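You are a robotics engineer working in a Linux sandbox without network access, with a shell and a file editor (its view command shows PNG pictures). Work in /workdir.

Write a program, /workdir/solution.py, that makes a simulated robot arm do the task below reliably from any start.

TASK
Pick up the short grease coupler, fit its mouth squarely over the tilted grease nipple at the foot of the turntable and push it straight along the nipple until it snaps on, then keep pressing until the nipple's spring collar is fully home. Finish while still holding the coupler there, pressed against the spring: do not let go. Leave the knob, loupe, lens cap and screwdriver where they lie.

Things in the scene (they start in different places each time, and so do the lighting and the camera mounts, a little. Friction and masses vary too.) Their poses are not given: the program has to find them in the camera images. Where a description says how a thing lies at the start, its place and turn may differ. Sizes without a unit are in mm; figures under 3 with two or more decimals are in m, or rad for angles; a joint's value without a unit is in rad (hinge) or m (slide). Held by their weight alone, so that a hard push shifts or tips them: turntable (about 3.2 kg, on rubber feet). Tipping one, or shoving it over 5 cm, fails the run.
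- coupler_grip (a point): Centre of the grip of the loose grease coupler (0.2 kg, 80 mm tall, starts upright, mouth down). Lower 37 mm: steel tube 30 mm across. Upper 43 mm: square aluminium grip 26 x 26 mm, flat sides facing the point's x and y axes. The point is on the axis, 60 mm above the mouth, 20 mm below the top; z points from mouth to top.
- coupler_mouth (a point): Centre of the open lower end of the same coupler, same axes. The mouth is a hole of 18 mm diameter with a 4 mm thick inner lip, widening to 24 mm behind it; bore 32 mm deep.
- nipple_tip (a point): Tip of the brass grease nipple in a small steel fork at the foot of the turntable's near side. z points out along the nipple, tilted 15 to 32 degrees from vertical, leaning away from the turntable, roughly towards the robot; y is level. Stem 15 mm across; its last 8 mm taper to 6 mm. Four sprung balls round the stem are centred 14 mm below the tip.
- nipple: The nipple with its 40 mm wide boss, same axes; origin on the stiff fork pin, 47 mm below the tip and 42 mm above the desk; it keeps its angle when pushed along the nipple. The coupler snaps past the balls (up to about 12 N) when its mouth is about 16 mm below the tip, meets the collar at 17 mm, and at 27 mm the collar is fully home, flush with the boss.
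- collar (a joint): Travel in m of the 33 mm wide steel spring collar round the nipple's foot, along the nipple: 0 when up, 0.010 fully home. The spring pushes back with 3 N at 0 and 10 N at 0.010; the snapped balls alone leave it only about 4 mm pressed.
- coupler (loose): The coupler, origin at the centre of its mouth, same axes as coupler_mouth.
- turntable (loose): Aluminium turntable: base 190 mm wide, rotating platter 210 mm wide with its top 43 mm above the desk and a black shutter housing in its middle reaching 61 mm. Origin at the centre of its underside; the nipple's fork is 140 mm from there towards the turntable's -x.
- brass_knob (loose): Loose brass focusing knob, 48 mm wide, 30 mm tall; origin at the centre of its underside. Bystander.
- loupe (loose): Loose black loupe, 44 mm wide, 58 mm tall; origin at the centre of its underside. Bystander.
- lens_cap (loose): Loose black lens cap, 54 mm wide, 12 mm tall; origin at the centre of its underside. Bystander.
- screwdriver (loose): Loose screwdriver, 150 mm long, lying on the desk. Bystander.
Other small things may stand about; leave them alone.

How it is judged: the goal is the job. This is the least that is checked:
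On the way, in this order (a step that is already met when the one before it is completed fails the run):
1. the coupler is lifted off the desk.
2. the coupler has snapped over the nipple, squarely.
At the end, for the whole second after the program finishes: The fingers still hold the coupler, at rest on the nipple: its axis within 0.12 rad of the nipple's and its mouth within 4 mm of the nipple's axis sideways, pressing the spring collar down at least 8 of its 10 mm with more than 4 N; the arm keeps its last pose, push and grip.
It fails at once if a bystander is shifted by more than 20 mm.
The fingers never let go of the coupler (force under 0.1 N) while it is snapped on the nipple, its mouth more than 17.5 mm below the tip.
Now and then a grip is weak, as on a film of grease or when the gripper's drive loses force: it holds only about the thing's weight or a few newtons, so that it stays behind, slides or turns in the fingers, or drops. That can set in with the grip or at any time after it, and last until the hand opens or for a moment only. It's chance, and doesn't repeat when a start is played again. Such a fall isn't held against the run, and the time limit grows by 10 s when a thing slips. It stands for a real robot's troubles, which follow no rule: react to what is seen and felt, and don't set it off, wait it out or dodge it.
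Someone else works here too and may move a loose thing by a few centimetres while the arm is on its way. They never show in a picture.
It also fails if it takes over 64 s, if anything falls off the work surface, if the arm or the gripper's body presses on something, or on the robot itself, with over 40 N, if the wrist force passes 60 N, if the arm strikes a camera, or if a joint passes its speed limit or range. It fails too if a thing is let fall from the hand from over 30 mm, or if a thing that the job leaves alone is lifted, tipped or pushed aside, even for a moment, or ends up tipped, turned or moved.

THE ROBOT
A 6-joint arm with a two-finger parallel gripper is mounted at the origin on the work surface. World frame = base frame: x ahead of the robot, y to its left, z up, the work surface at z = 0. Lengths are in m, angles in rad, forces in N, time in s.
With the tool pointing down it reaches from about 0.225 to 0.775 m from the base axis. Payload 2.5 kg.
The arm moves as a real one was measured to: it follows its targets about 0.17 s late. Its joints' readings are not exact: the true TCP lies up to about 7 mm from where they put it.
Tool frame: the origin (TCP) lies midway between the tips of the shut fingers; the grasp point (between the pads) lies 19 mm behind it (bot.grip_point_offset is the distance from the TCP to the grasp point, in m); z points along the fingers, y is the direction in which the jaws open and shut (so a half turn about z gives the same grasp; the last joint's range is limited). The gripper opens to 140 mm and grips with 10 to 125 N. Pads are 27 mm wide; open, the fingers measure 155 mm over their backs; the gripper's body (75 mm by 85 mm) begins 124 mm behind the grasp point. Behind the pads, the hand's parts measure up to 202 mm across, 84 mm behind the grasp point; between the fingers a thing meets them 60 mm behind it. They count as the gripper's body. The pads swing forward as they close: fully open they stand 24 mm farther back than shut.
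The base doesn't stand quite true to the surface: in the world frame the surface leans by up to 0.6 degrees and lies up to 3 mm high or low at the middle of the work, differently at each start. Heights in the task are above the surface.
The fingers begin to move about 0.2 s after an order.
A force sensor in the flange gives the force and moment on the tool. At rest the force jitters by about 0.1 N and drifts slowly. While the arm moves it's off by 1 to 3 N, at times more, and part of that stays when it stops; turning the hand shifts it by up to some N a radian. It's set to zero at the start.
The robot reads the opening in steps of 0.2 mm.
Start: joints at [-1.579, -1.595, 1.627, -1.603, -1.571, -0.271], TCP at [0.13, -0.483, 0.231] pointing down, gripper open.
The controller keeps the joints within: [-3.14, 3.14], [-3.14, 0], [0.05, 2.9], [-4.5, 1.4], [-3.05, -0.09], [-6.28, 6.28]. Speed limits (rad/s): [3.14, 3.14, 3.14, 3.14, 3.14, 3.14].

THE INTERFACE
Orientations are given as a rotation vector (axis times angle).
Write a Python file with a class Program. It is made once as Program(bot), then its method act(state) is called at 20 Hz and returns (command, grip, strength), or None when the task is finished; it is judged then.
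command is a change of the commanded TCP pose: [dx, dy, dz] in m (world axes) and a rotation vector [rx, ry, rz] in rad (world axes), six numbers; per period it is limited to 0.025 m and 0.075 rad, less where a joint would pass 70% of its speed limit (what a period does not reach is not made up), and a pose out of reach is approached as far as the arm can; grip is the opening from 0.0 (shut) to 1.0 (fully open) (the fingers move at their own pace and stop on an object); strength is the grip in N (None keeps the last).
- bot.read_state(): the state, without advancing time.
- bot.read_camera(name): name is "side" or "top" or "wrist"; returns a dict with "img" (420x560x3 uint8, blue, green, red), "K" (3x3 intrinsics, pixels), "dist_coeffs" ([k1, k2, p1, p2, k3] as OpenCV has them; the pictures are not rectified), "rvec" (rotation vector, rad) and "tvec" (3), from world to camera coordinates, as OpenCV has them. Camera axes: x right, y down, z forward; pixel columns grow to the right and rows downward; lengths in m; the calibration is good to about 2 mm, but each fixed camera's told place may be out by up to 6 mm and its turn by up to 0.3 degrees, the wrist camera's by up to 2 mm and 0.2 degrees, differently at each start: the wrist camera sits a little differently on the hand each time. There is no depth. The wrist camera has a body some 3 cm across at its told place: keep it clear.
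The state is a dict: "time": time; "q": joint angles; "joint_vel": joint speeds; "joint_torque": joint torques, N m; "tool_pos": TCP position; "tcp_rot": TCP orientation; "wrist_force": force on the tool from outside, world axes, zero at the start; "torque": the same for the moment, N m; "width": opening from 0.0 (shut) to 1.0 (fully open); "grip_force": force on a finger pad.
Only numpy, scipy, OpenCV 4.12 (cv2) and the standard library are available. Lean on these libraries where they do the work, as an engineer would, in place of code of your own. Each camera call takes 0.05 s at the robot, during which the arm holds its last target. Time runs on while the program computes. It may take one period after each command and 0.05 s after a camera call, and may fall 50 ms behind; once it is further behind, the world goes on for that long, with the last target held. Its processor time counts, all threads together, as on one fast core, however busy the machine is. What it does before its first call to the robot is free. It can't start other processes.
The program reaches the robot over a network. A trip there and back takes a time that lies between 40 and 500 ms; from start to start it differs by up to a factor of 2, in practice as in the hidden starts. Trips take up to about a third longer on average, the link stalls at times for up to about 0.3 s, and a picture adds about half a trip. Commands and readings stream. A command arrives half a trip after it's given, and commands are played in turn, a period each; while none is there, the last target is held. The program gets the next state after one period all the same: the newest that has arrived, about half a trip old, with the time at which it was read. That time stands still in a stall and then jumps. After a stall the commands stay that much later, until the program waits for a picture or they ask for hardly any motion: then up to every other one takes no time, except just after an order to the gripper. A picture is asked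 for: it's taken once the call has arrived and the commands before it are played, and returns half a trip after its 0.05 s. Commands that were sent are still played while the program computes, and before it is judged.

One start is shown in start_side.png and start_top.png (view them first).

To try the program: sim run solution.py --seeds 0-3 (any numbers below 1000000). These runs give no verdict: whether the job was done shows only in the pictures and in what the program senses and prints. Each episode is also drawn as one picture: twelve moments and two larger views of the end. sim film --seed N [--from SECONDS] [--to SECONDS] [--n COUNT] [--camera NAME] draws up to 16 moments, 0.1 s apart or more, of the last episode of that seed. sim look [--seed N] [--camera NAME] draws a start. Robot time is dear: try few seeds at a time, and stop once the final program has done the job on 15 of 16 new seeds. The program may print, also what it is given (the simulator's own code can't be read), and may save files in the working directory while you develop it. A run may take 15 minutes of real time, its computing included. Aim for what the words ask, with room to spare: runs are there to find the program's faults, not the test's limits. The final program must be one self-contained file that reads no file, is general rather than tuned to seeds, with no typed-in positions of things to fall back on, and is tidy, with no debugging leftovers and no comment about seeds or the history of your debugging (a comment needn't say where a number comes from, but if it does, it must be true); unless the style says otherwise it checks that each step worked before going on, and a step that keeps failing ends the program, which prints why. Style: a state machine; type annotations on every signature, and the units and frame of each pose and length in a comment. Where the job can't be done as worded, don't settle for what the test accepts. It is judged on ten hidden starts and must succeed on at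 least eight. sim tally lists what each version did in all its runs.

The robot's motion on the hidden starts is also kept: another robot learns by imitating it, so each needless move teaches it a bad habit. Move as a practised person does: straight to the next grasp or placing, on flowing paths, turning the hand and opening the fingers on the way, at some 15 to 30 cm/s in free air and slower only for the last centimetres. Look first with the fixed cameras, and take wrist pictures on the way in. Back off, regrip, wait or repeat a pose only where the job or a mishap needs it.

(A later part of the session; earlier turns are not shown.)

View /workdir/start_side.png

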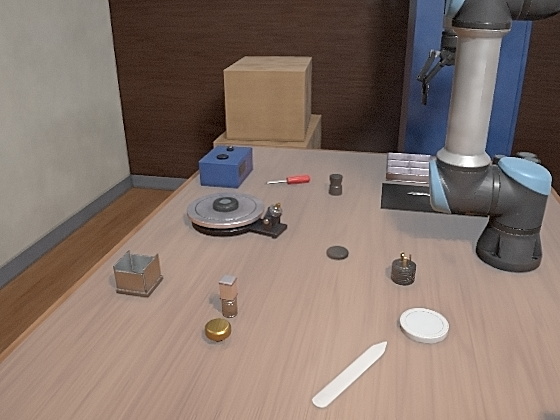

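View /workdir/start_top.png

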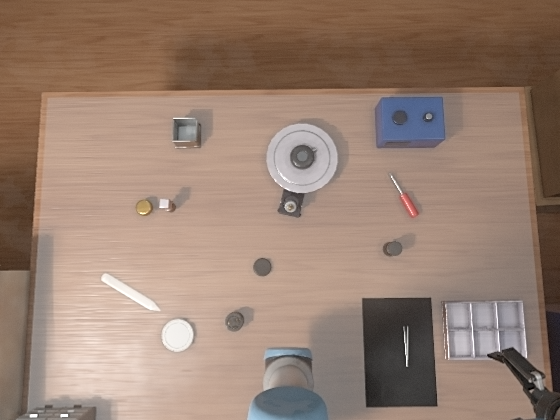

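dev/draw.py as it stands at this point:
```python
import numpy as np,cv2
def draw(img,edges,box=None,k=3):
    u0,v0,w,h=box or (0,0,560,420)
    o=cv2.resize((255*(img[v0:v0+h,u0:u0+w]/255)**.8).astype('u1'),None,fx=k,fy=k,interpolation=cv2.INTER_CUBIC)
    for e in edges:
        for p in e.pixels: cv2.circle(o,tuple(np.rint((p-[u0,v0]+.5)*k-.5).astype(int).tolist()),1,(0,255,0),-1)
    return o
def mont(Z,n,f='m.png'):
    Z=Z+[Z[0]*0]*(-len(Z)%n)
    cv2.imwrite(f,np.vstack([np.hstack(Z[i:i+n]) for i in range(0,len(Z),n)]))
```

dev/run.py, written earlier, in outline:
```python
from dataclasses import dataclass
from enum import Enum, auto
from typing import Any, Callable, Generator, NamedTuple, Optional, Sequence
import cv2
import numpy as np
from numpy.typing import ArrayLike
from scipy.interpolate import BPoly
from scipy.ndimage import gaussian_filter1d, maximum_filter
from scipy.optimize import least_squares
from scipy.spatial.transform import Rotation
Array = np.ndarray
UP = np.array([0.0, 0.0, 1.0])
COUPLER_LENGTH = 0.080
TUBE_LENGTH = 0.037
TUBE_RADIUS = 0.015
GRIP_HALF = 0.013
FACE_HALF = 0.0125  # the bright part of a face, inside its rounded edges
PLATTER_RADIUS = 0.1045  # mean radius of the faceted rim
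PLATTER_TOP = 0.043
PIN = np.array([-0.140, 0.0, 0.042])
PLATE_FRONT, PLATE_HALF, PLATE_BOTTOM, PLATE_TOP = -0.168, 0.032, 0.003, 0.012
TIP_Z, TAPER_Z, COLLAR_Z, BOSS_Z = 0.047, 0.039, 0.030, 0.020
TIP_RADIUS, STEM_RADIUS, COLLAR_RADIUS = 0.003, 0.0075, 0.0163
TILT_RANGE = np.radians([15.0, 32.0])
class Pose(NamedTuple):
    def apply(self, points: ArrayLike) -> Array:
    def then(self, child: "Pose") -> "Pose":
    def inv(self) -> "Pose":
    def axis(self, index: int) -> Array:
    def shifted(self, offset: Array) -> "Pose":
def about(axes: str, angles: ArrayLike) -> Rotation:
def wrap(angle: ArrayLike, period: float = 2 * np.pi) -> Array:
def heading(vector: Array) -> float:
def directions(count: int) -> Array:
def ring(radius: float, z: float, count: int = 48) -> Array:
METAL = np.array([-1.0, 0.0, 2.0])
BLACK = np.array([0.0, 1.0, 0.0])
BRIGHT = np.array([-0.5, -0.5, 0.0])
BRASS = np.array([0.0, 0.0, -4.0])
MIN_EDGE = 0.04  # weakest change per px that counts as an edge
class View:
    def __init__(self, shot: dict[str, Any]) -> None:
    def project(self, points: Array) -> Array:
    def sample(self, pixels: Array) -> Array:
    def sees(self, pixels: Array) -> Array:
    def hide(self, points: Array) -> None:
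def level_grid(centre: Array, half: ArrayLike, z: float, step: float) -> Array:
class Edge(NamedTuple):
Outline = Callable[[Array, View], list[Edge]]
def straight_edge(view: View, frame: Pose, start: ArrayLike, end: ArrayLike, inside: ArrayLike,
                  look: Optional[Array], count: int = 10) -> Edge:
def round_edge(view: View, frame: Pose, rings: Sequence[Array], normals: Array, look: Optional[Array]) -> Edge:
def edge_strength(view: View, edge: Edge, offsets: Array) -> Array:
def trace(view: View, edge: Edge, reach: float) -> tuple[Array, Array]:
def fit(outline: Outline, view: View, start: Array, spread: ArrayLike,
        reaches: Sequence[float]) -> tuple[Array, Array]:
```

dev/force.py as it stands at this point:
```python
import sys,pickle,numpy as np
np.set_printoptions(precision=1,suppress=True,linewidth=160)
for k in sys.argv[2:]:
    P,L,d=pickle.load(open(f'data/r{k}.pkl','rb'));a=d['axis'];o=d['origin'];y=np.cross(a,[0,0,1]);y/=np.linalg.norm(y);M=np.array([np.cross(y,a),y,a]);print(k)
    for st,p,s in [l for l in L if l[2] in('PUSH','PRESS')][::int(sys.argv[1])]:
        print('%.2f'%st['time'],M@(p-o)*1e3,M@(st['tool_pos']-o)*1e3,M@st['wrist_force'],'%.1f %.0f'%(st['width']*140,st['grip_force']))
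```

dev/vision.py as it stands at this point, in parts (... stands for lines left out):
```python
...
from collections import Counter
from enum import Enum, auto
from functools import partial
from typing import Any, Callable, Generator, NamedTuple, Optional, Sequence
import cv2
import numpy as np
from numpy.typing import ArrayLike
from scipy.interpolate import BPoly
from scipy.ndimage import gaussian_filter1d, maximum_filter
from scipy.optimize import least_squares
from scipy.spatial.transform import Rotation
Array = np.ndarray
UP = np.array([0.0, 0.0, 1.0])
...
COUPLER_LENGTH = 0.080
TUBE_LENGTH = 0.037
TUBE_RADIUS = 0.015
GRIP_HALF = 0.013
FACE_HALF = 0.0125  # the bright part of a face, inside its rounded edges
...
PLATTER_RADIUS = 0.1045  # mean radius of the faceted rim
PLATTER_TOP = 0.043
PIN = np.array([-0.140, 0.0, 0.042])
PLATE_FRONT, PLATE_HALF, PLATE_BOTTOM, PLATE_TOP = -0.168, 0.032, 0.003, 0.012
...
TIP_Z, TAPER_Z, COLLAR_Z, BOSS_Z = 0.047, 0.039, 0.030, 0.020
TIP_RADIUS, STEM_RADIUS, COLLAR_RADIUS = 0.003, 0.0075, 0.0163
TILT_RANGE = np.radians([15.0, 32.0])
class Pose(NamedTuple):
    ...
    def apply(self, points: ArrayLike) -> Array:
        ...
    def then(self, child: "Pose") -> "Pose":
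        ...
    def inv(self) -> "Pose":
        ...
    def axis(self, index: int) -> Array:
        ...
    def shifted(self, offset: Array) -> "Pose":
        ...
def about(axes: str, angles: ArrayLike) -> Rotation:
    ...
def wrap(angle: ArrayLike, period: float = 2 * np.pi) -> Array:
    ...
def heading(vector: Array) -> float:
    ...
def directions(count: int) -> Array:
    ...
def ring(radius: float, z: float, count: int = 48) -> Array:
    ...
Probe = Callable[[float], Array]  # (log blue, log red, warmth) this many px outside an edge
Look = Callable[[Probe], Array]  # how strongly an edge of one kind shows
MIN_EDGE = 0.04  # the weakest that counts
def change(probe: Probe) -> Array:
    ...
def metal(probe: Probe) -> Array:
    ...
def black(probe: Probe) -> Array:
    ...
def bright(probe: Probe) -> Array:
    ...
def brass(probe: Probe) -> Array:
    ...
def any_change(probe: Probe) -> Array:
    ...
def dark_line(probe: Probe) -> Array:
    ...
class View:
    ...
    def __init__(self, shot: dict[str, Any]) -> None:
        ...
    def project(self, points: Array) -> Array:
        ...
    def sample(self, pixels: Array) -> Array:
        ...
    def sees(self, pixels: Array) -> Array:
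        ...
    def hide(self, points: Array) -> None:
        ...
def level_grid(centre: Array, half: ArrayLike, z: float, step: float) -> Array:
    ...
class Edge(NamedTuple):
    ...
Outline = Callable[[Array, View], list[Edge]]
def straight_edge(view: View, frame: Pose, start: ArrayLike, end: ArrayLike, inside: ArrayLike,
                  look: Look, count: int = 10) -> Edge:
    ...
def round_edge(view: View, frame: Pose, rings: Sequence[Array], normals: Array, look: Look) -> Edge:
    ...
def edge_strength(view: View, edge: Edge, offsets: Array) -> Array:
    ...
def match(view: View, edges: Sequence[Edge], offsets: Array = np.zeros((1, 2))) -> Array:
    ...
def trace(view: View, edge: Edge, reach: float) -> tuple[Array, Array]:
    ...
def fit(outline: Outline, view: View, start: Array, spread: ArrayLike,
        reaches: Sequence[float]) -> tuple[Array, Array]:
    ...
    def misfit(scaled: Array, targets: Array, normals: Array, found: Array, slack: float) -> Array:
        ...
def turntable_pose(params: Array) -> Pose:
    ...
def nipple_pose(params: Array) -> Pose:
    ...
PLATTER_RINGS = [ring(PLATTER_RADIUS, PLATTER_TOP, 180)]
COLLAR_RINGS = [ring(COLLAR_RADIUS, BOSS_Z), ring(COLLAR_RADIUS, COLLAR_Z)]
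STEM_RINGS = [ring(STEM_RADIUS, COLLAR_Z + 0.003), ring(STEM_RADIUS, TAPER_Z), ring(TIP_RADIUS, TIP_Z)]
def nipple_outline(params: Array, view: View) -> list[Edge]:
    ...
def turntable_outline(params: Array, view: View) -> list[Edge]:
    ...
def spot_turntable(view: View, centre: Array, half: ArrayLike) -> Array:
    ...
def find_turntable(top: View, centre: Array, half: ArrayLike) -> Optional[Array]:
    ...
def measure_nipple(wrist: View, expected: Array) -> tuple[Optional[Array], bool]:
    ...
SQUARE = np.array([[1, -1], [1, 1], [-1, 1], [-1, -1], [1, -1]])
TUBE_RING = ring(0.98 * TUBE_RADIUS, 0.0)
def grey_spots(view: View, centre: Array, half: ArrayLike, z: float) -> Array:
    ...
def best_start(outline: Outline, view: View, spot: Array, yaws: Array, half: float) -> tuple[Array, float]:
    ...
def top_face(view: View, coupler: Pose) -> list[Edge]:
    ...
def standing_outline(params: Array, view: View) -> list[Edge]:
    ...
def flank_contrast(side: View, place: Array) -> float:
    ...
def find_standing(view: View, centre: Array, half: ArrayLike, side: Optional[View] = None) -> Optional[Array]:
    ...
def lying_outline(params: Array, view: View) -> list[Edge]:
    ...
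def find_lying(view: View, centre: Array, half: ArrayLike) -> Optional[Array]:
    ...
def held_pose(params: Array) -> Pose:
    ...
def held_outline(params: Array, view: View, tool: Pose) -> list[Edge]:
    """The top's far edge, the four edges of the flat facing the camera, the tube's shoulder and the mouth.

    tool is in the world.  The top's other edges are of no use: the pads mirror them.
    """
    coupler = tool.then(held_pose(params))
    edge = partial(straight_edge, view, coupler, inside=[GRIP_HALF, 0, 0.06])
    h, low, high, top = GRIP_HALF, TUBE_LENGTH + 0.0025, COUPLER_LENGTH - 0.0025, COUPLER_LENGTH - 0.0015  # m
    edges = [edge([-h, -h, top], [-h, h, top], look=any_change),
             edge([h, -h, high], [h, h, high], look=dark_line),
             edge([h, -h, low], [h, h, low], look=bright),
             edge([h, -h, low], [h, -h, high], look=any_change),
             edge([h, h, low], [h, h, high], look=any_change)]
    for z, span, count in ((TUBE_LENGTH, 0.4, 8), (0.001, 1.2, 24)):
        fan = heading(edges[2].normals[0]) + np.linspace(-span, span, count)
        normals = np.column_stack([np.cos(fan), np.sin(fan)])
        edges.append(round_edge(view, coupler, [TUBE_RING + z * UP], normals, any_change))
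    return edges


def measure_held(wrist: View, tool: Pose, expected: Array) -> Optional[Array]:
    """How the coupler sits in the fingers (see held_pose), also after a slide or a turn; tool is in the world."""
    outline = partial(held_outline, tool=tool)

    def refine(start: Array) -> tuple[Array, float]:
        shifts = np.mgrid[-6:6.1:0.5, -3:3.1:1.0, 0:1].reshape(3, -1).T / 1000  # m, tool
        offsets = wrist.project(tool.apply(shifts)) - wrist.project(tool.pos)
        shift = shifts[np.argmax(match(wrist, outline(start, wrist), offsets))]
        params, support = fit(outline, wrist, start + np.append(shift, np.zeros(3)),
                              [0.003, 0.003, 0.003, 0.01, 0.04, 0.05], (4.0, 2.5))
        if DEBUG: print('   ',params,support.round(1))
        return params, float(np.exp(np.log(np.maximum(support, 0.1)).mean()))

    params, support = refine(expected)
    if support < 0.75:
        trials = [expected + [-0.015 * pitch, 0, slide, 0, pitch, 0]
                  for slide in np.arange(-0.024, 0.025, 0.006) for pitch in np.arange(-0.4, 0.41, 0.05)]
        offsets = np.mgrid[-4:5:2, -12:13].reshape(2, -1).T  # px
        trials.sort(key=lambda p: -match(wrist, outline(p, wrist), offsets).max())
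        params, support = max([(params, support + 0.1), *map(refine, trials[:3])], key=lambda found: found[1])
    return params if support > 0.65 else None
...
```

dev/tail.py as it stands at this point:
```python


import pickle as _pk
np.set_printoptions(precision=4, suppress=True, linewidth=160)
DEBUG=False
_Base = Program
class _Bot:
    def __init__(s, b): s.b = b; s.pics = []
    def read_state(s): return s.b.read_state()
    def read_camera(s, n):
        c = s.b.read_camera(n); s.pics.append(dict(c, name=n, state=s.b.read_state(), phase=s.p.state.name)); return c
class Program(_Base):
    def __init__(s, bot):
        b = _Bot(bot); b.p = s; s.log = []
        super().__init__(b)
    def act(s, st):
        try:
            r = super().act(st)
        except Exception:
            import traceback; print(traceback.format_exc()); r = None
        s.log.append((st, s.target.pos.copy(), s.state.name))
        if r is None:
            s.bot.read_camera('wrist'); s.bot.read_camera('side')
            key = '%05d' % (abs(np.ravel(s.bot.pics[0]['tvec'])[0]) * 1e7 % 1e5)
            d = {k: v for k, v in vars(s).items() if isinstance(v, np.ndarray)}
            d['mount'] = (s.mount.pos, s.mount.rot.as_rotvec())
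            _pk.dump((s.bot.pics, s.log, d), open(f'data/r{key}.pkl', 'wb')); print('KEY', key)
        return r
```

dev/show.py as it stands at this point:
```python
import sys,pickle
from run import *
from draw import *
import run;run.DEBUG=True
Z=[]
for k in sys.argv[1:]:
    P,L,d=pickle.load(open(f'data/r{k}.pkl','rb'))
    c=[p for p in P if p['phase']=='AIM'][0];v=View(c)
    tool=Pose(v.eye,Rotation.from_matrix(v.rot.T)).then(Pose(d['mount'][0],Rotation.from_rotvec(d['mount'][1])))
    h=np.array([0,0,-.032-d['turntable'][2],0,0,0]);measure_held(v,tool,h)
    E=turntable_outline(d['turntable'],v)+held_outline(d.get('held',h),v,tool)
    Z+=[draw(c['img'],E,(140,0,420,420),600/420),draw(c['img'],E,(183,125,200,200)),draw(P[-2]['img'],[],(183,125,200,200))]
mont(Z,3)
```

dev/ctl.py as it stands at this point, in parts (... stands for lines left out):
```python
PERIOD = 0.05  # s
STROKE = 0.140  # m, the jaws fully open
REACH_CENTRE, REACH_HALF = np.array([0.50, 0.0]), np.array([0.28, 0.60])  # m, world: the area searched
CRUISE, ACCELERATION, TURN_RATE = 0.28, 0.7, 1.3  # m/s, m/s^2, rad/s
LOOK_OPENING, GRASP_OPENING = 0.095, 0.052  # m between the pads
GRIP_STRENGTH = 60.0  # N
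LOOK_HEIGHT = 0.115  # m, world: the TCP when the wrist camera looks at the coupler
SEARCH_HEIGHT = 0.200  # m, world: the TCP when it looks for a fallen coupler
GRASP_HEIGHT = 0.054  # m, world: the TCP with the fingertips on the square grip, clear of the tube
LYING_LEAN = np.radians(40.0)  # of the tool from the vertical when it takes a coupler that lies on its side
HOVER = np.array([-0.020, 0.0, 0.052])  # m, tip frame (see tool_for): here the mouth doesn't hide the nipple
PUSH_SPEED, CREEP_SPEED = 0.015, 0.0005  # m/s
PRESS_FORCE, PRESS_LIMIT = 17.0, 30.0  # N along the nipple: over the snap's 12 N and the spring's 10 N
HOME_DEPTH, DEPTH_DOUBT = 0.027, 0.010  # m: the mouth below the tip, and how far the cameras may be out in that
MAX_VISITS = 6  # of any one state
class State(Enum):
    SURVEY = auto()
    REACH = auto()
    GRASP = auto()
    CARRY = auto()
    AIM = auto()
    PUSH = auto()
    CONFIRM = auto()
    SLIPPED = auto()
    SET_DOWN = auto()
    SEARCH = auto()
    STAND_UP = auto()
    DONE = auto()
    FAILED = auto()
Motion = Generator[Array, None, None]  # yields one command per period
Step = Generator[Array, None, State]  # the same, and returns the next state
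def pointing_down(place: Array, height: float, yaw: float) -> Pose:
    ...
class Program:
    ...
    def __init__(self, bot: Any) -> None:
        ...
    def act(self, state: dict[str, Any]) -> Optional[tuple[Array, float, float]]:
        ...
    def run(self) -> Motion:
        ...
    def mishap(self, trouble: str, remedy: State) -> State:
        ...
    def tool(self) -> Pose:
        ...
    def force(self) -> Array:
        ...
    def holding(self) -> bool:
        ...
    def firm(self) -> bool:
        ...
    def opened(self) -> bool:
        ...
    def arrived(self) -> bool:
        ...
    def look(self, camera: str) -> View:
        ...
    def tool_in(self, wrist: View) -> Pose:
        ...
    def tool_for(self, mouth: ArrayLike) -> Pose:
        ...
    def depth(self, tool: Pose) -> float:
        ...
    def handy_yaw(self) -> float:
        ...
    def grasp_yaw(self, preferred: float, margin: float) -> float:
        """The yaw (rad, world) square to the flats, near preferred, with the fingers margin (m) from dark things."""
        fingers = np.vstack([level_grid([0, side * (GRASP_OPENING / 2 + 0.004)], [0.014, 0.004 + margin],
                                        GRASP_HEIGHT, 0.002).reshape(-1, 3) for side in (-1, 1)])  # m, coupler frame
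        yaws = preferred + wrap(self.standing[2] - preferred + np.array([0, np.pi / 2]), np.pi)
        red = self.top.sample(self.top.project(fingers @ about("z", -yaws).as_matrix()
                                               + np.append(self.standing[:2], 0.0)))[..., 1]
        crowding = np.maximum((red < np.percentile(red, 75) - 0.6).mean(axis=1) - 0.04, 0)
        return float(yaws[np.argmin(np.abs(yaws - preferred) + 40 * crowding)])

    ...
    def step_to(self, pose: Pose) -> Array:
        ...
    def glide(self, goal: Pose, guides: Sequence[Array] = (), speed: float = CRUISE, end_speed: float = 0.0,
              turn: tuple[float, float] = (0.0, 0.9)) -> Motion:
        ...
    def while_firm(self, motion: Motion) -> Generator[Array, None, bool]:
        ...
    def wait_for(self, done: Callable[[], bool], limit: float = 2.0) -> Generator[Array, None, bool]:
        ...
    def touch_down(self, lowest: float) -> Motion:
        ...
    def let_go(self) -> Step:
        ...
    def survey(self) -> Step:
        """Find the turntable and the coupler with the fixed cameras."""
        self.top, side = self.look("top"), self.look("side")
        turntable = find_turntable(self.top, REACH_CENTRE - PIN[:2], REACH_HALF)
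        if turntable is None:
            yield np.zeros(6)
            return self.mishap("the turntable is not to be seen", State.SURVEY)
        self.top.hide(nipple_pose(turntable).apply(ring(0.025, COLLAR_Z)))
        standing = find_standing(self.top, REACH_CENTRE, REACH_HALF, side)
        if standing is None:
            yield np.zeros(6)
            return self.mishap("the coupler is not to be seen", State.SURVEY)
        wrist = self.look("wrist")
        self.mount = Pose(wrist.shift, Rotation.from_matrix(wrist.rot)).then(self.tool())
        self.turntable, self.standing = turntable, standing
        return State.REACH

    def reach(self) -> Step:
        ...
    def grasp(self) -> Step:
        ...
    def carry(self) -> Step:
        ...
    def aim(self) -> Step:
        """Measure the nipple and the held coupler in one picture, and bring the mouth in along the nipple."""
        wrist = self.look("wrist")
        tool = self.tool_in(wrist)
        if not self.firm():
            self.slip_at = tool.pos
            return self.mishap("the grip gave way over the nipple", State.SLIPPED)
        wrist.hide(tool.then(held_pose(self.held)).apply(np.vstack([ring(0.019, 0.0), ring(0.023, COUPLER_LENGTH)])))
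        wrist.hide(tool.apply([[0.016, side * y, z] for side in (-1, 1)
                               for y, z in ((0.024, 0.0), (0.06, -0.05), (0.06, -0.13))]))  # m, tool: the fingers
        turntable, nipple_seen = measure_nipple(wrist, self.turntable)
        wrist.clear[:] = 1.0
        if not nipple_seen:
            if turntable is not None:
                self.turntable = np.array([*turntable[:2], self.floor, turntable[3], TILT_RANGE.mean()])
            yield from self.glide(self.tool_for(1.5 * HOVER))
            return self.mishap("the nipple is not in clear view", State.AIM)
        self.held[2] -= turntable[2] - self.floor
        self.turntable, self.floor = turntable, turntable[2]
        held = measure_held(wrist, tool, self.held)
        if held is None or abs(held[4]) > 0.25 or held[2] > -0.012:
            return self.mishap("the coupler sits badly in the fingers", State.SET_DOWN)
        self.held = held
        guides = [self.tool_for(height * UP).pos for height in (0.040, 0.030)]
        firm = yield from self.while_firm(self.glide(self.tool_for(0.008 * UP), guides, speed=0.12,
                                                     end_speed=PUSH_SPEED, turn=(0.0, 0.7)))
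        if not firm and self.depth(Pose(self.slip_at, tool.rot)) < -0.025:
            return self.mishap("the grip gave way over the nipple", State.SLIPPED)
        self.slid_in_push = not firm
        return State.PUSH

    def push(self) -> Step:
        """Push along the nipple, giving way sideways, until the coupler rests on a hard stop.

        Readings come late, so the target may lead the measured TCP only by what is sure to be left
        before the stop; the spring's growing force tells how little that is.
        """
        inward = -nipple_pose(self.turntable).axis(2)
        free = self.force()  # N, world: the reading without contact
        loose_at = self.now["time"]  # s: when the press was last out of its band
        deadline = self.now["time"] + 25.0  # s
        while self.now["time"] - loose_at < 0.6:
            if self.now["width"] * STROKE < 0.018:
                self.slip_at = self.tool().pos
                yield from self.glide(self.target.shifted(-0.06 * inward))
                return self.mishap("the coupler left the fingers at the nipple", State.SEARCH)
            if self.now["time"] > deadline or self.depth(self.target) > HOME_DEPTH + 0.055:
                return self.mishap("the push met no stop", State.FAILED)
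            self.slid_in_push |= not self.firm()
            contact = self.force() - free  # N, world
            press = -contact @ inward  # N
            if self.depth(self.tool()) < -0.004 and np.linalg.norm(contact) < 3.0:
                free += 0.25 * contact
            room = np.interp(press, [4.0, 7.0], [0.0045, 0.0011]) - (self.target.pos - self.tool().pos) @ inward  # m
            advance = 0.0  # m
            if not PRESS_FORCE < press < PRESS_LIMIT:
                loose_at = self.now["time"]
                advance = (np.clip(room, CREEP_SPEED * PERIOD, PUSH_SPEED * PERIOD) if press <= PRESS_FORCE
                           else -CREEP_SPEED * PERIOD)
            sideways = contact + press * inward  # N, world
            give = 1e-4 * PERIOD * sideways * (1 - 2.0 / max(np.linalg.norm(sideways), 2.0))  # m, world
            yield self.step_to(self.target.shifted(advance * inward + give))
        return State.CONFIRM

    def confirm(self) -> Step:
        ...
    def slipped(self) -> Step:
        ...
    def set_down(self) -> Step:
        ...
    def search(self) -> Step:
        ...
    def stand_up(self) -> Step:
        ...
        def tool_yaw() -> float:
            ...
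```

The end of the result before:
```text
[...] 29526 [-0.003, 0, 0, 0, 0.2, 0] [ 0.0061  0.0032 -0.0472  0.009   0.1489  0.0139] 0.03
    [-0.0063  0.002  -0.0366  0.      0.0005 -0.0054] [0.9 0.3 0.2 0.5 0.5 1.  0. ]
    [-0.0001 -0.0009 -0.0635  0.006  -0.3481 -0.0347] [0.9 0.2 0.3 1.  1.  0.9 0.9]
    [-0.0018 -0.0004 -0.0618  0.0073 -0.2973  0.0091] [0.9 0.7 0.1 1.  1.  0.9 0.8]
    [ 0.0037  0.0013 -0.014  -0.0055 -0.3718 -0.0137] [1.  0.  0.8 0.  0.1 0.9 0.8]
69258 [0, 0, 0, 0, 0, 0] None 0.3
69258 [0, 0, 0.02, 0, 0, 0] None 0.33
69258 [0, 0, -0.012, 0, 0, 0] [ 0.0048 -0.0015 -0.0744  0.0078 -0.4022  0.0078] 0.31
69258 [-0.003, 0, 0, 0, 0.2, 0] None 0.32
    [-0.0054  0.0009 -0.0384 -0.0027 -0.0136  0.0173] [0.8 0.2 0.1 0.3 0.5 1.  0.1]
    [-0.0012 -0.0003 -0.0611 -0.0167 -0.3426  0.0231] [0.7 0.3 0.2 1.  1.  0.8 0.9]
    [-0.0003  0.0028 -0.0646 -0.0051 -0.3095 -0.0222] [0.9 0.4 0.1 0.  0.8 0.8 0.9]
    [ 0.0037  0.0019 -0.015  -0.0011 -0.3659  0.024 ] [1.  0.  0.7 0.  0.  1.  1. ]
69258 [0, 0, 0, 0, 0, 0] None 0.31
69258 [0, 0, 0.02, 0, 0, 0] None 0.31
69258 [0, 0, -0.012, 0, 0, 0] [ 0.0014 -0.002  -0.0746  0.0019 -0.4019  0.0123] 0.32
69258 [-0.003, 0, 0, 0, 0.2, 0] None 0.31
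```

```bash
cd /workdir; python3 - <<'E'
s=open('dev/vision.py').read()
s=s.replace("if support < 0.75:","if support < 0.85 or abs(params[2] - expected[2]) > 0.007:").replace("(params, support + 0.1)","(params, support + 0.05)").replace("support > 0.65 else","support > 0.7 else")
s=s.replace("        if DEBUG: print('   ',params,support.round(1))\n","").replace("DEBUG=False\n","")
open('dev/vision.py','w').write(s)
s=open('dev/tail.py').read()
s=s.replace("        s.log.append(","        if not s.log or s.log[-1][2]!=s.state.name: s.tr.append('%s %.1f'%(s.state.name,s.now['time']))\n        s.log.append(").replace("s.log = []","s.log = []; s.tr=[]")
s=s.replace("            d['mount']","""            print(' '.join(s.tr)); print('tt',s.turntable,'held',d.get('held'))
            if 'held' in d:
                d['axis']=a=-nipple_pose(s.turntable).axis(2); d['origin']=s.tool_for(0*UP).pos
                f=st['wrist_force']+[0,0,2]; print('press %.1f side %.1f grip %.0f'%(-f@a,np.linalg.norm(f-f@a*a),st['grip_force']))
            d['mount']""")
open('dev/tail.py','w').write(s)
E
cat > dev/show.py <<'E'
import sys,pickle,re
from vision import *
from draw import *
Z=[]
for k in re.findall(r'KEY (\d+)',open('out.txt').read()):
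    P,L,d=pickle.load(open(f'data/r{k}.pkl','rb'))
    A=[p for p in P if p['phase']=='AIM']
    if not A: continue
    c=A[-1];v=View(c)
    tool=Pose(v.eye,Rotation.from_matrix(v.rot.T)).then(Pose(d['mount'][0],Rotation.from_rotvec(d['mount'][1])))
    E=turntable_outline(d['turntable'],v)+held_outline(d['held'],v,tool)
    print(k,np.round([trace(v,e,1.5)[1].mean() for e in E],1))
    sv=View(P[-1]);n=nipple_pose(d['turntable']);u,w=sv.project(n.apply([0,0,.06])).astype(int)
    Z+=[draw(c['img'],E,(195,130,180,180),320/180),draw(P[-2]['img'],[],(200,150,160,160),2),draw(P[-1]['img'],[],(u-32,w-32,64,64),5)]
mont(Z,6)
E
cat dev/vision.py dev/ctl.py > solution.py; cat solution.py dev/tail.py > dev/run.py; sim run dev/run.py --seeds 7-12 | grep -v drawn | tee out.txt; python3 dev/show.py
```

View /workdir/m.png

```text
seed 7: ran (20.78 s, 0.47 s of it while the program computed)
  peaks (forces smoothed over 0.04 s; joint_speed as a share of its limit): {'wrist_N': 21.68, 'joint_speed': 0.48}
  printed:
    5.2 s: the grip gave way while carrying.
    10.2 s: the grip gave way while carrying.
    Pressed home: a hard stop with the mouth about 28 mm below the tip.
    REACH 1.1 GRASP 3.4 CARRY 4.7 SLIPPED 5.2 REACH 5.5 GRASP 6.5 CARRY 7.8 SLIPPED 10.2 CARRY 10.6 AIM 11.9 PUSH 12.9 DONE 18.7
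    tt [ 0.6289  0.1484  0.0124 -0.2406  0.3343] held [ 0.0027  0.0012 -0.0298  0.0029 -0.027  -0.003 ]
    press 23.3 side 5.9 grip 69
    KEY 96151
seed 8: ran (15.21 s, 0.19 s of it while the program computed)
  peaks (forces smoothed over 0.04 s; joint_speed as a share of its limit): {'wrist_N': 26.29, 'joint_speed': 0.26}; upsets: ['coupler was moved 16 mm at 4.0 s']
  printed:
    Pressed home: a hard stop with the mouth about 27 mm below the tip.
    REACH 0.7 GRASP 4.6 CARRY 5.9 AIM 8.1 PUSH 8.8 DONE 13.4
    tt [0.7173 0.0246 0.0069 0.2615 0.4879] held [ 0.0027  0.0008 -0.0337  0.0042 -0.0027  0.0078]
    press 26.0 side 6.2 grip 63
    KEY 02347
seed 9: ran (20.42 s, 0.47 s of it while the program computed)
  peaks (forces smoothed over 0.04 s; joint_speed as a share of its limit): {'wrist_N': 22.72, 'joint_speed': 0.59}; upsets: ['coupler was moved 22 mm at 4.8 s']
  printed:
    Pressed home: a hard stop with the mouth about 26 mm below the tip.
    REACH 0.8 GRASP 5.4 CARRY 8.6 AIM 12.7 PUSH 13.7 DONE 18.5
    tt [ 0.6965 -0.0643  0.0026  0.249   0.445 ] held [-0.0038  0.0028 -0.0293  0.0063 -0.0112  0.0231]
    press 25.0 side 4.3 grip 63
    KEY 33293
seed 10: ran (16.42 s, 0.18 s of it while the program computed)
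  peaks (forces smoothed over 0.04 s; joint_speed as a share of its limit): {'wrist_N': 23.26, 'joint_speed': 0.36}
  printed:
    Pressed home: a hard stop with the mouth about 27 mm below the tip.
    REACH 1.1 GRASP 4.5 CARRY 5.8 AIM 7.9 PUSH 8.6 DONE 14.3
    tt [ 0.7113 -0.0717  0.0077 -0.3106  0.3844] held [ 0.003  -0.0003 -0.0331  0.0006 -0.0051  0.0423]
    press 23.9 side 5.0 grip 62
    KEY 57642
seed 11: ran (15.93 s, 0.42 s of it while the program computed)
  peaks (forces smoothed over 0.04 s; joint_speed as a share of its limit): {'wrist_N': 22.65, 'joint_speed': 0.41}
  printed:
    Pressed home: a hard stop with the mouth about 32 mm below the tip.
    REACH 0.7 GRASP 4.4 CARRY 5.7 AIM 7.7 PUSH 8.7 DONE 14.1
    tt [ 0.6342  0.0477  0.0049 -0.4195  0.2858] held [ 0.0009  0.0025 -0.024  -0.0094 -0.042  -0.0218]
    press 23.6 side 8.8 grip 62
    KEY 68744
seed 12: ran (15.44 s, 0.46 s of it while the program computed)
  peaks (forces smoothed over 0.04 s; joint_speed as a share of its limit): {'wrist_N': 21.72, 'joint_speed': 0.3}
  printed:
    Pressed home: a hard stop with the mouth about 31 mm below the tip.
    REACH 0.8 GRASP 3.1 CARRY 4.3 AIM 7.3 PUSH 8.3 DONE 13.6
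    tt [ 0.6367  0.0999  0.0138 -0.282   0.3743] held [ 0.004   0.0009 -0.038   0.0062 -0.0011  0.0168]
    press 23.1 side 4.6 grip 63
    KEY 15681
6 run
96151 [1.  1.  1.  0.3 0.9 0.8 1.  1.  0.2 1.  1.  1.  1. ]
02347 [0.9 1.  1.  0.6 1.  1.  1.  1.  0.7 1.  1.  1.  1. ]
33293 [0.8 1.  1.  0.5 1.  1.  1.  1.  0.2 1.  0.9 1.  1. ]
57642 [1.  1.  1.  0.7 1.  1.  1.  0.8 0.5 1.  1.  1.  1. ]
68744 [1.  1.  1.  0.3 1.  0.8 1.  1.  0.9 1.  1.  1.  0.5]
15681 [1.  1.  1.  0.4 0.8 0.8 1.  1.  0.3 1.  1.  1.  1. ]
```

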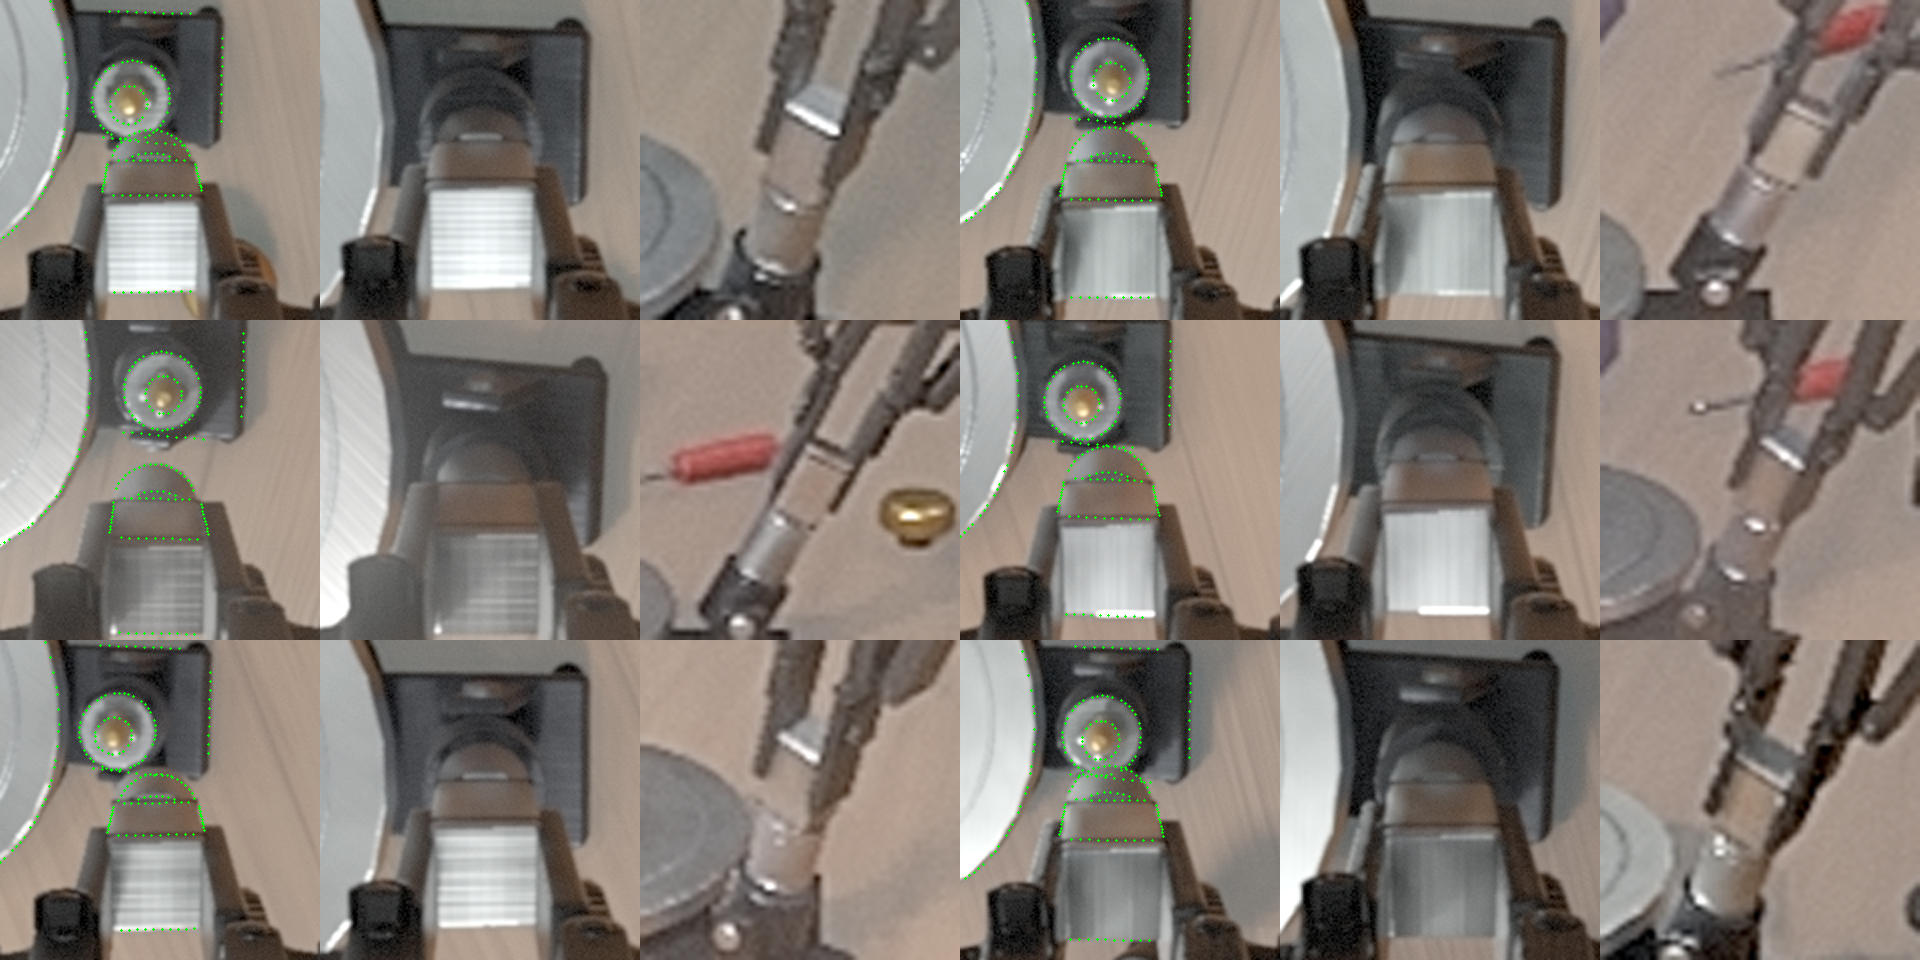

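```bash
cd /workdir; cat > dev/t5.py <<'E'
from run import *
from draw import *
import pickle
P,L,d=pickle.load(open('data/r96151.pkl','rb'))
for st,p,s in L:
    if 9.9<st['time']<10.9 or 7.6<st['time']<7.95: print(s,'%.2f'%st['time'],st['tool_pos'],st['wrist_force'].round(1),'%.1f %.0f'%(st['width']*140,st['grip_force']))
Z=[]
for k in ('33293','15681'):
    P,L,d=pickle.load(open(f'data/r{k}.pkl','rb'))
    print(k,d['standing'],d['turntable'][3]-1.57,[(s,round(heading(Rotation.from_rotvec(st['tcp_rot']).apply([1,0,0])),2)) for st,p,s in L[:250:20]])
    Z+=[P[0]['img'],P[3]['img']]
mont(Z,2)
E
python3 dev/t5.py; python3 dev/force.py 3 68744
```

View /workdir/m.png

```text
GRASP 7.61 [ 0.5131 -0.3383  0.0549] [-0.4 -2.2  0.3] 52.0 0
GRASP 7.65 [ 0.5131 -0.3383  0.0545] [ 0.1 -2.2 -0.1] 52.0 0
GRASP 7.70 [ 0.5131 -0.3383  0.0543] [-0.1 -2.1  0.4] 42.1 0
GRASP 7.75 [ 0.5131 -0.3383  0.0542] [-0.  -1.9  0.2] 29.6 0
CARRY 7.81 [ 0.5134 -0.3385  0.0545] [ 0.6 -1.8  5.3] 23.6 62
CARRY 7.86 [ 0.5134 -0.3385  0.0545] [-0.  -1.4  5.7] 23.6 62
CARRY 7.90 [ 0.5134 -0.3385  0.0545] [-0.4 -1.5  5.1] 23.6 62
CARRY 9.96 [0.462  0.0326 0.1882] [-0.2 -2.  -0.7] 25.1 21
CARRY 10.01 [0.4601 0.0463 0.1882] [ 1.2 -0.5 -3.7] 23.3 66
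CARRY 10.06 [0.4582 0.06   0.1881] [-0.3 -0.9 -2.1] 23.3 66
CARRY 10.11 [0.4563 0.0737 0.188 ] [-0.2 -1.  -1.8] 23.3 66
SLIPPED 10.15 [0.4547 0.0851 0.1879] [-0.7 -1.7 -2.1] 23.3 66
SLIPPED 10.20 [0.4528 0.0984 0.1876] [-0.9 -0.9 -2.2] 23.3 66
SLIPPED 10.25 [0.4509 0.111  0.1873] [-0.9  0.2 -2. ] 23.3 66
SLIPPED 10.31 [0.4489 0.1239 0.187 ] [-1.2  0.6 -2. ] 23.3 66
SLIPPED 10.35 [0.4478 0.1315 0.1869] [-1.2  0.6 -2.4] 23.3 66
SLIPPED 10.40 [0.4466 0.1388 0.1867] [-1.2 -0.6 -1. ] 23.3 66
SLIPPED 10.45 [0.4459 0.1439 0.1866] [-0.4  0.1 -1.3] 23.3 66
SLIPPED 10.51 [0.4453 0.1473 0.1865] [-0.7 -0.6 -1.5] 23.3 66
CARRY 10.56 [0.445  0.1489 0.1865] [-0.6 -0.6 -1.2] 23.3 66
CARRY 10.60 [0.4449 0.1496 0.1864] [-0.3 -1.  -1.7] 23.3 66
CARRY 10.65 [0.4448 0.1502 0.1864] [-0.4 -0.9 -1.4] 23.3 66
CARRY 10.71 [0.4448 0.1505 0.1864] [-0.7 -1.2 -1.4] 23.3 66
CARRY 10.76 [0.4448 0.1506 0.1864] [-0.4 -1.5 -1.5] 23.3 66
CARRY 10.80 [0.4447 0.1507 0.1864] [-0.7 -1.4 -1.7] 23.3 66
CARRY 10.85 [0.4447 0.1509 0.1864] [-0.3 -1.1 -1.4] 23.3 66
33293 [0.4924 0.4906 0.9566] -1.3209921413986618 [('REACH', -1.31), ('REACH', -1.39), ('REACH', -1.69), ('REACH', -2.02), ('REACH', -2.21), ('GRASP', -2.46), ('GRASP', 2.69), ('GRASP', 2.53), ('CARRY', 2.53), ('CARRY', 2.84), ('CARRY', -2.27), ('CARRY', -1.36), ('PUSH', -1.31)]
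15681 [ 0.5194 -0.3275  1.3553] -1.8519603206319015 [('REACH', -1.31), ('REACH', -1.47), ('GRASP', -1.77), ('GRASP', -1.79), ('CARRY', -1.79), ('CARRY', -1.83), ('AIM', -1.86), ('PUSH', -1.84), ('PUSH', -1.84), ('PUSH', -1.84), ('PUSH', -1.84), ('PUSH', -1.84)]
68744
8.71 [ 0. -0. -8.] [ -2.1  -0.9 -23.9] [-2.6  0.3  1.7] 23.4 60
8.86 [ 0.  -0.  -7.9] [ -0.6  -0.1 -13.3] [-2.2  0.1  1.6] 23.4 60
9.01 [-0.   0.  -5.7] [-0.4  0.1 -8.8] [-2.7  0.1  2. ] 23.4 60
9.16 [-0.   0.  -3.4] [-0.3  0.  -7.6] [-2.4  0.2  1.6] 23.4 60
9.31 [-0.   0.  -1.3] [-0.3  0.  -5.8] [-2.7 -0.5  1.3] 23.4 60
9.46 [-0.   0.   0.9] [-0.3  0.1 -3.6] [-2.8 -0.1  1.3] 23.4 60
9.61 [-0.  0.  3.] [-0.3  0.  -1.5] [-2.8 -0.3  1.4] 23.4 60
9.76 [-0.   0.   5.1] [-0.3  0.1  0.6] [-3.1 -0.3  1.5] 23.4 60
9.91 [-0.   0.   7.3] [-0.3  0.1  2.8] [-2.9  0.   1.4] 23.4 60
10.06 [-0.   0.   9.4] [-0.3  0.1  4.9] [-2.7 -0.3  1.4] 23.4 60
10.21 [ 0.   0.  11.5] [-0.3  0.1  7. ] [-2.1  0.   1.6] 23.4 60
10.36 [ 0.   0.  13.7] [-0.3  0.1  9.2] [-2.3 -0.4  1.3] 23.4 60
10.51 [-0.  -0.  15.8] [-0.3 -0.1 11.3] [-3.4 -2.1 -0.1] 23.4 60
10.66 [-0.  -0.  17.8] [-0.5 -0.5 13.3] [-4.5 -3.9  0.8] 23.4 60
10.81 [-0.  -0.1 19.3] [-0.6 -0.6 15.4] [-5.9 -3.9 -3.9] 23.4 60
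10.96 [-0.1 -0.1 19.4] [-0.3 -1.  17. ] [-6.3 -4.8 -9.1] 23.4 61
11.11 [-0.1 -0.1 19.6] [-0.4 -1.1 18.5] [-7.5 -5.5 -9.7] 23.4 61
11.26 [-0.2 -0.2 20.3] [-0.7 -1.1 19.1] [-6.5 -6.  -5.5] 23.4 60
11.41 [-0.2 -0.3 20.6] [-0.7 -1.2 19.4] [-7.  -6.  -5.4] 23.4 60
11.56 [-0.3 -0.3 22.6] [-0.8 -1.2 20. ] [-6.8 -6.2 -3.5] 23.4 60
11.71 [-0.3 -0.4 24.1] [-0.9 -1.2 20.6] [-6.5 -6.2 -3.4] 23.4 60
11.86 [-0.3 -0.5 25.5] [-0.9 -1.2 22.2] [-6.9 -5.6 -3.4] 23.4 60
12.01 [-0.4 -0.5 27.8] [-0.9 -1.1 24. ] [-4.7 -4.9  0.6] 23.4 60
12.16 [-0.4 -0.5 30. ] [-0.9 -1.  25.5] [-4.4 -3.6 -0.8] 23.4 60
12.31 [-0.4 -0.5 30.6] [-0.6 -1.  27.2] [-4.4 -2.2 -5.4] 23.4 60
12.46 [-0.4 -0.6 30.7] [-0.5 -1.  29.2] [-4.8 -2.4 -6.7] 23.4 60
12.61 [-0.4 -0.6 31.2] [-0.5 -1.  30.1] [-4.8 -1.9 -6.9] 23.4 60
12.76 [-0.4 -0.6 31.4] [-0.5 -1.  30.3] [-5.  -2.  -7.3] 23.4 60
12.91 [-0.4 -0.6 31.8] [-0.5 -1.  30.7] [-5.2 -1.9 -7.9] 23.4 60
13.06 [-0.4 -0.6 32.1] [-0.5 -1.  31. ] [-5.  -2.2 -7.9] 23.4 61
13.21 [-0.5 -0.6 32.5] [-0.5 -1.1 31.4] [-5.1 -2.  -8. ] 23.4 61
13.36 [-0.5 -0.6 32.8] [-0.4 -1.1 31.7] [ -6.2  -1.6 -11.4] 23.4 61
13.51 [-0.5 -0.6 32.8] [-0.4 -1.1 31.8] [ -8.3  -0.6 -16.9] 23.4 61
13.66 [-0.6 -0.6 32.8] [-0.3 -1.2 31.9] [ -8.8  -0.  -20.8] 23.4 62
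13.81 [-0.6 -0.6 32.8] [-0.3 -1.2 31.9] [ -9.5   0.3 -21.7] 23.4 62
13.96 [-0.7 -0.6 32.8] [-0.3 -1.2 31.9] [ -9.1  -0.2 -21.8] 23.4 62
```

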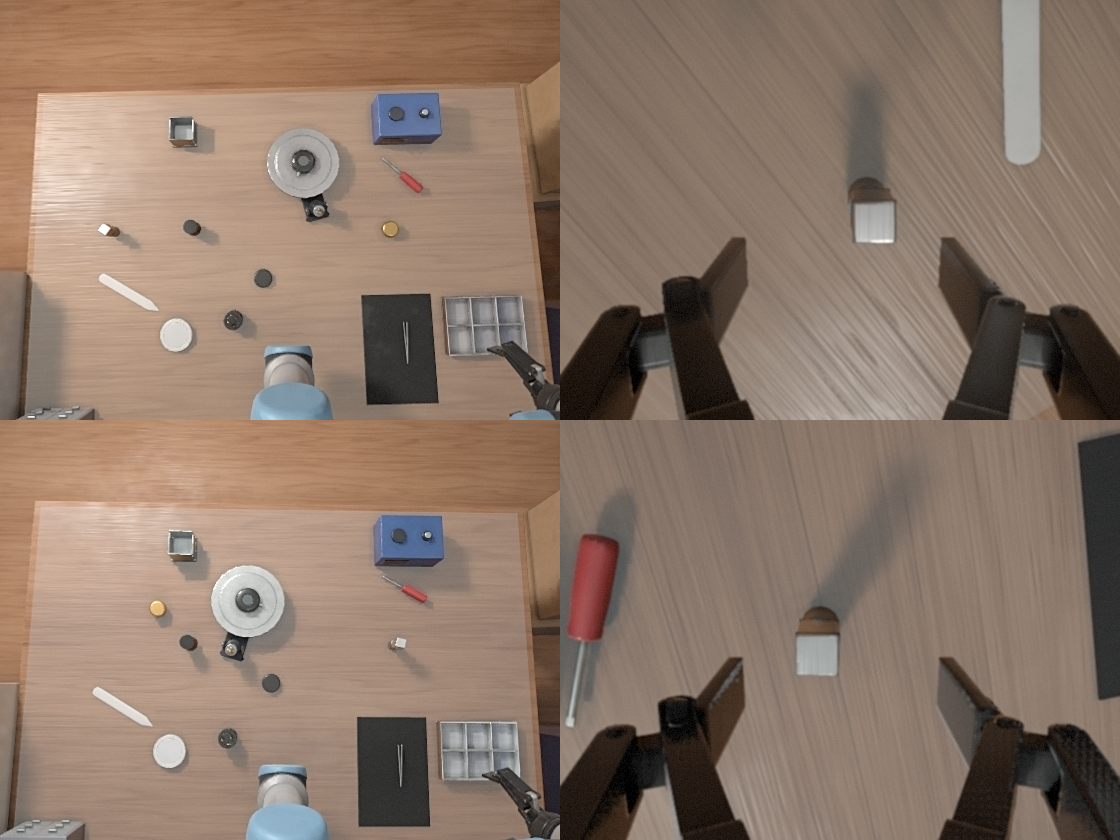

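```bash
cd /workdir; python3 - <<'E'
s=open('dev/vision.py').read()
s=s.replace("edge([h, -h, low], [h, h, low], look=bright)","edge([h, -h, low], [h, h, low], look=lambda probe: np.maximum(bright(probe), dark_line(probe)))")
s=s.replace("np.maximum(support, 0.1)).mean()))","np.maximum(support, [0.1, 0.1, 0.5, 0.3, 0.3, 0.5, 0.1])).mean()))")
open('dev/vision.py','w').write(s)
s=open('dev/ctl.py').read()
a=s.index("        red = self.top.sample(");b=s.index("        return float(yaws[")
s=s[:a]+'''        pixels = self.top.project(fingers @ about("z", -yaws).as_matrix() + np.append(self.standing[:2], 0.0))
        red = self.top.sample(pixels)[..., 1]
        dark = (red < np.percentile(red, 75) - 0.6) & self.top.sees(pixels)
        crowding = np.maximum(dark.mean(axis=1) - 0.04, 0)
'''+s[b:]
s=s.replace("""        wrist = self.look("wrist")
        self.mount =""","""        self.top.hide(np.vstack([ring(0.024, 0.0), ring(0.024, COUPLER_LENGTH)]) + np.append(standing[:2], 0.0))
        wrist = self.look("wrist")
        self.mount =""")
s=s.replace("""            advance = 0.0  # m
""","""            if not self.slid_in_push:
                room = max(room, -0.003 - self.depth(self.target))  # free air up to the tip
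            advance = 0.0  # m
""")
open('dev/ctl.py','w').write(s)
E
cat > dev/t6.py <<'E'
from vision import *
import pickle,glob,time
np.set_printoptions(precision=4,suppress=True,linewidth=170)
for f in sorted(glob.glob('data/r*.pkl')):
    P,L,d=pickle.load(open(f,'rb'))
    A=[p for p in P if p['phase']=='AIM']
    if not A or 'standing' not in d: continue
    v=View(A[-1]);tool=Pose(v.eye,Rotation.from_matrix(v.rot.T)).then(Pose(d['mount'][0],Rotation.from_rotvec(d['mount'][1])))
    e=np.array([0,0,-.026-d['turntable'][2],0,0,0]);t0=time.process_time();h=measure_held(v,tool,e);dt=time.process_time()-t0
    st=L[-1][0];end=nipple_pose(d['turntable']).inv().then(Pose(st['tool_pos'],Rotation.from_rotvec(st['tcp_rot']))).then(held_pose(h))
    print(f[5:11],'%.4f'%e[2],h,np.round([trace(v,x,1.5)[1].mean() for x in held_outline(h,v,tool)],1),'%.2f'%dt,(1e3*end.pos-[0,0,20]).round(1))
E
OMP_NUM_THREADS=1 python3 dev/t6.py
```

```text
r02347 -0.0329 [ 0.0027  0.0008 -0.0336  0.0045 -0.0015  0.0027] [1.  1.  0.9 1.  1.  1.  1. ] 0.03 [ 0.7 -0.7  0.2]
r15681 -0.0398 [ 0.0041  0.0009 -0.0381  0.0066 -0.0018  0.0129] [1.  1.  0.6 1.  1.  1.  1. ] 0.03 [ 0.8  0.4 -4.2]
r33293 -0.0286 [-0.0039  0.0029 -0.0291  0.0077 -0.0107  0.0151] [1.  1.  0.7 0.9 0.9 1.  1. ] 0.03 [ 0.6 -0.7  0.4]
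r57642 -0.0337 [ 0.0032 -0.0001 -0.0335  0.0035 -0.0066  0.0232] [1.  1.  0.5 1.  1.  1.  1. ] 0.03 [ 0.7 -0.   0. ]
r68744 -0.0309 [ 0.0019  0.002  -0.0272  0.0048 -0.0097 -0.0127] [1.  1.  0.9 1.  1.  1.  1. ] 0.03 [ 1.2 -2.2 -1.6]
r96151 -0.0384 [ 0.0025  0.0013 -0.0294  0.0041 -0.027  -0.0114] [1. 1. 1. 1. 1. 1. 1.] 0.31 [ 0.6  0.2 -1.7]
```

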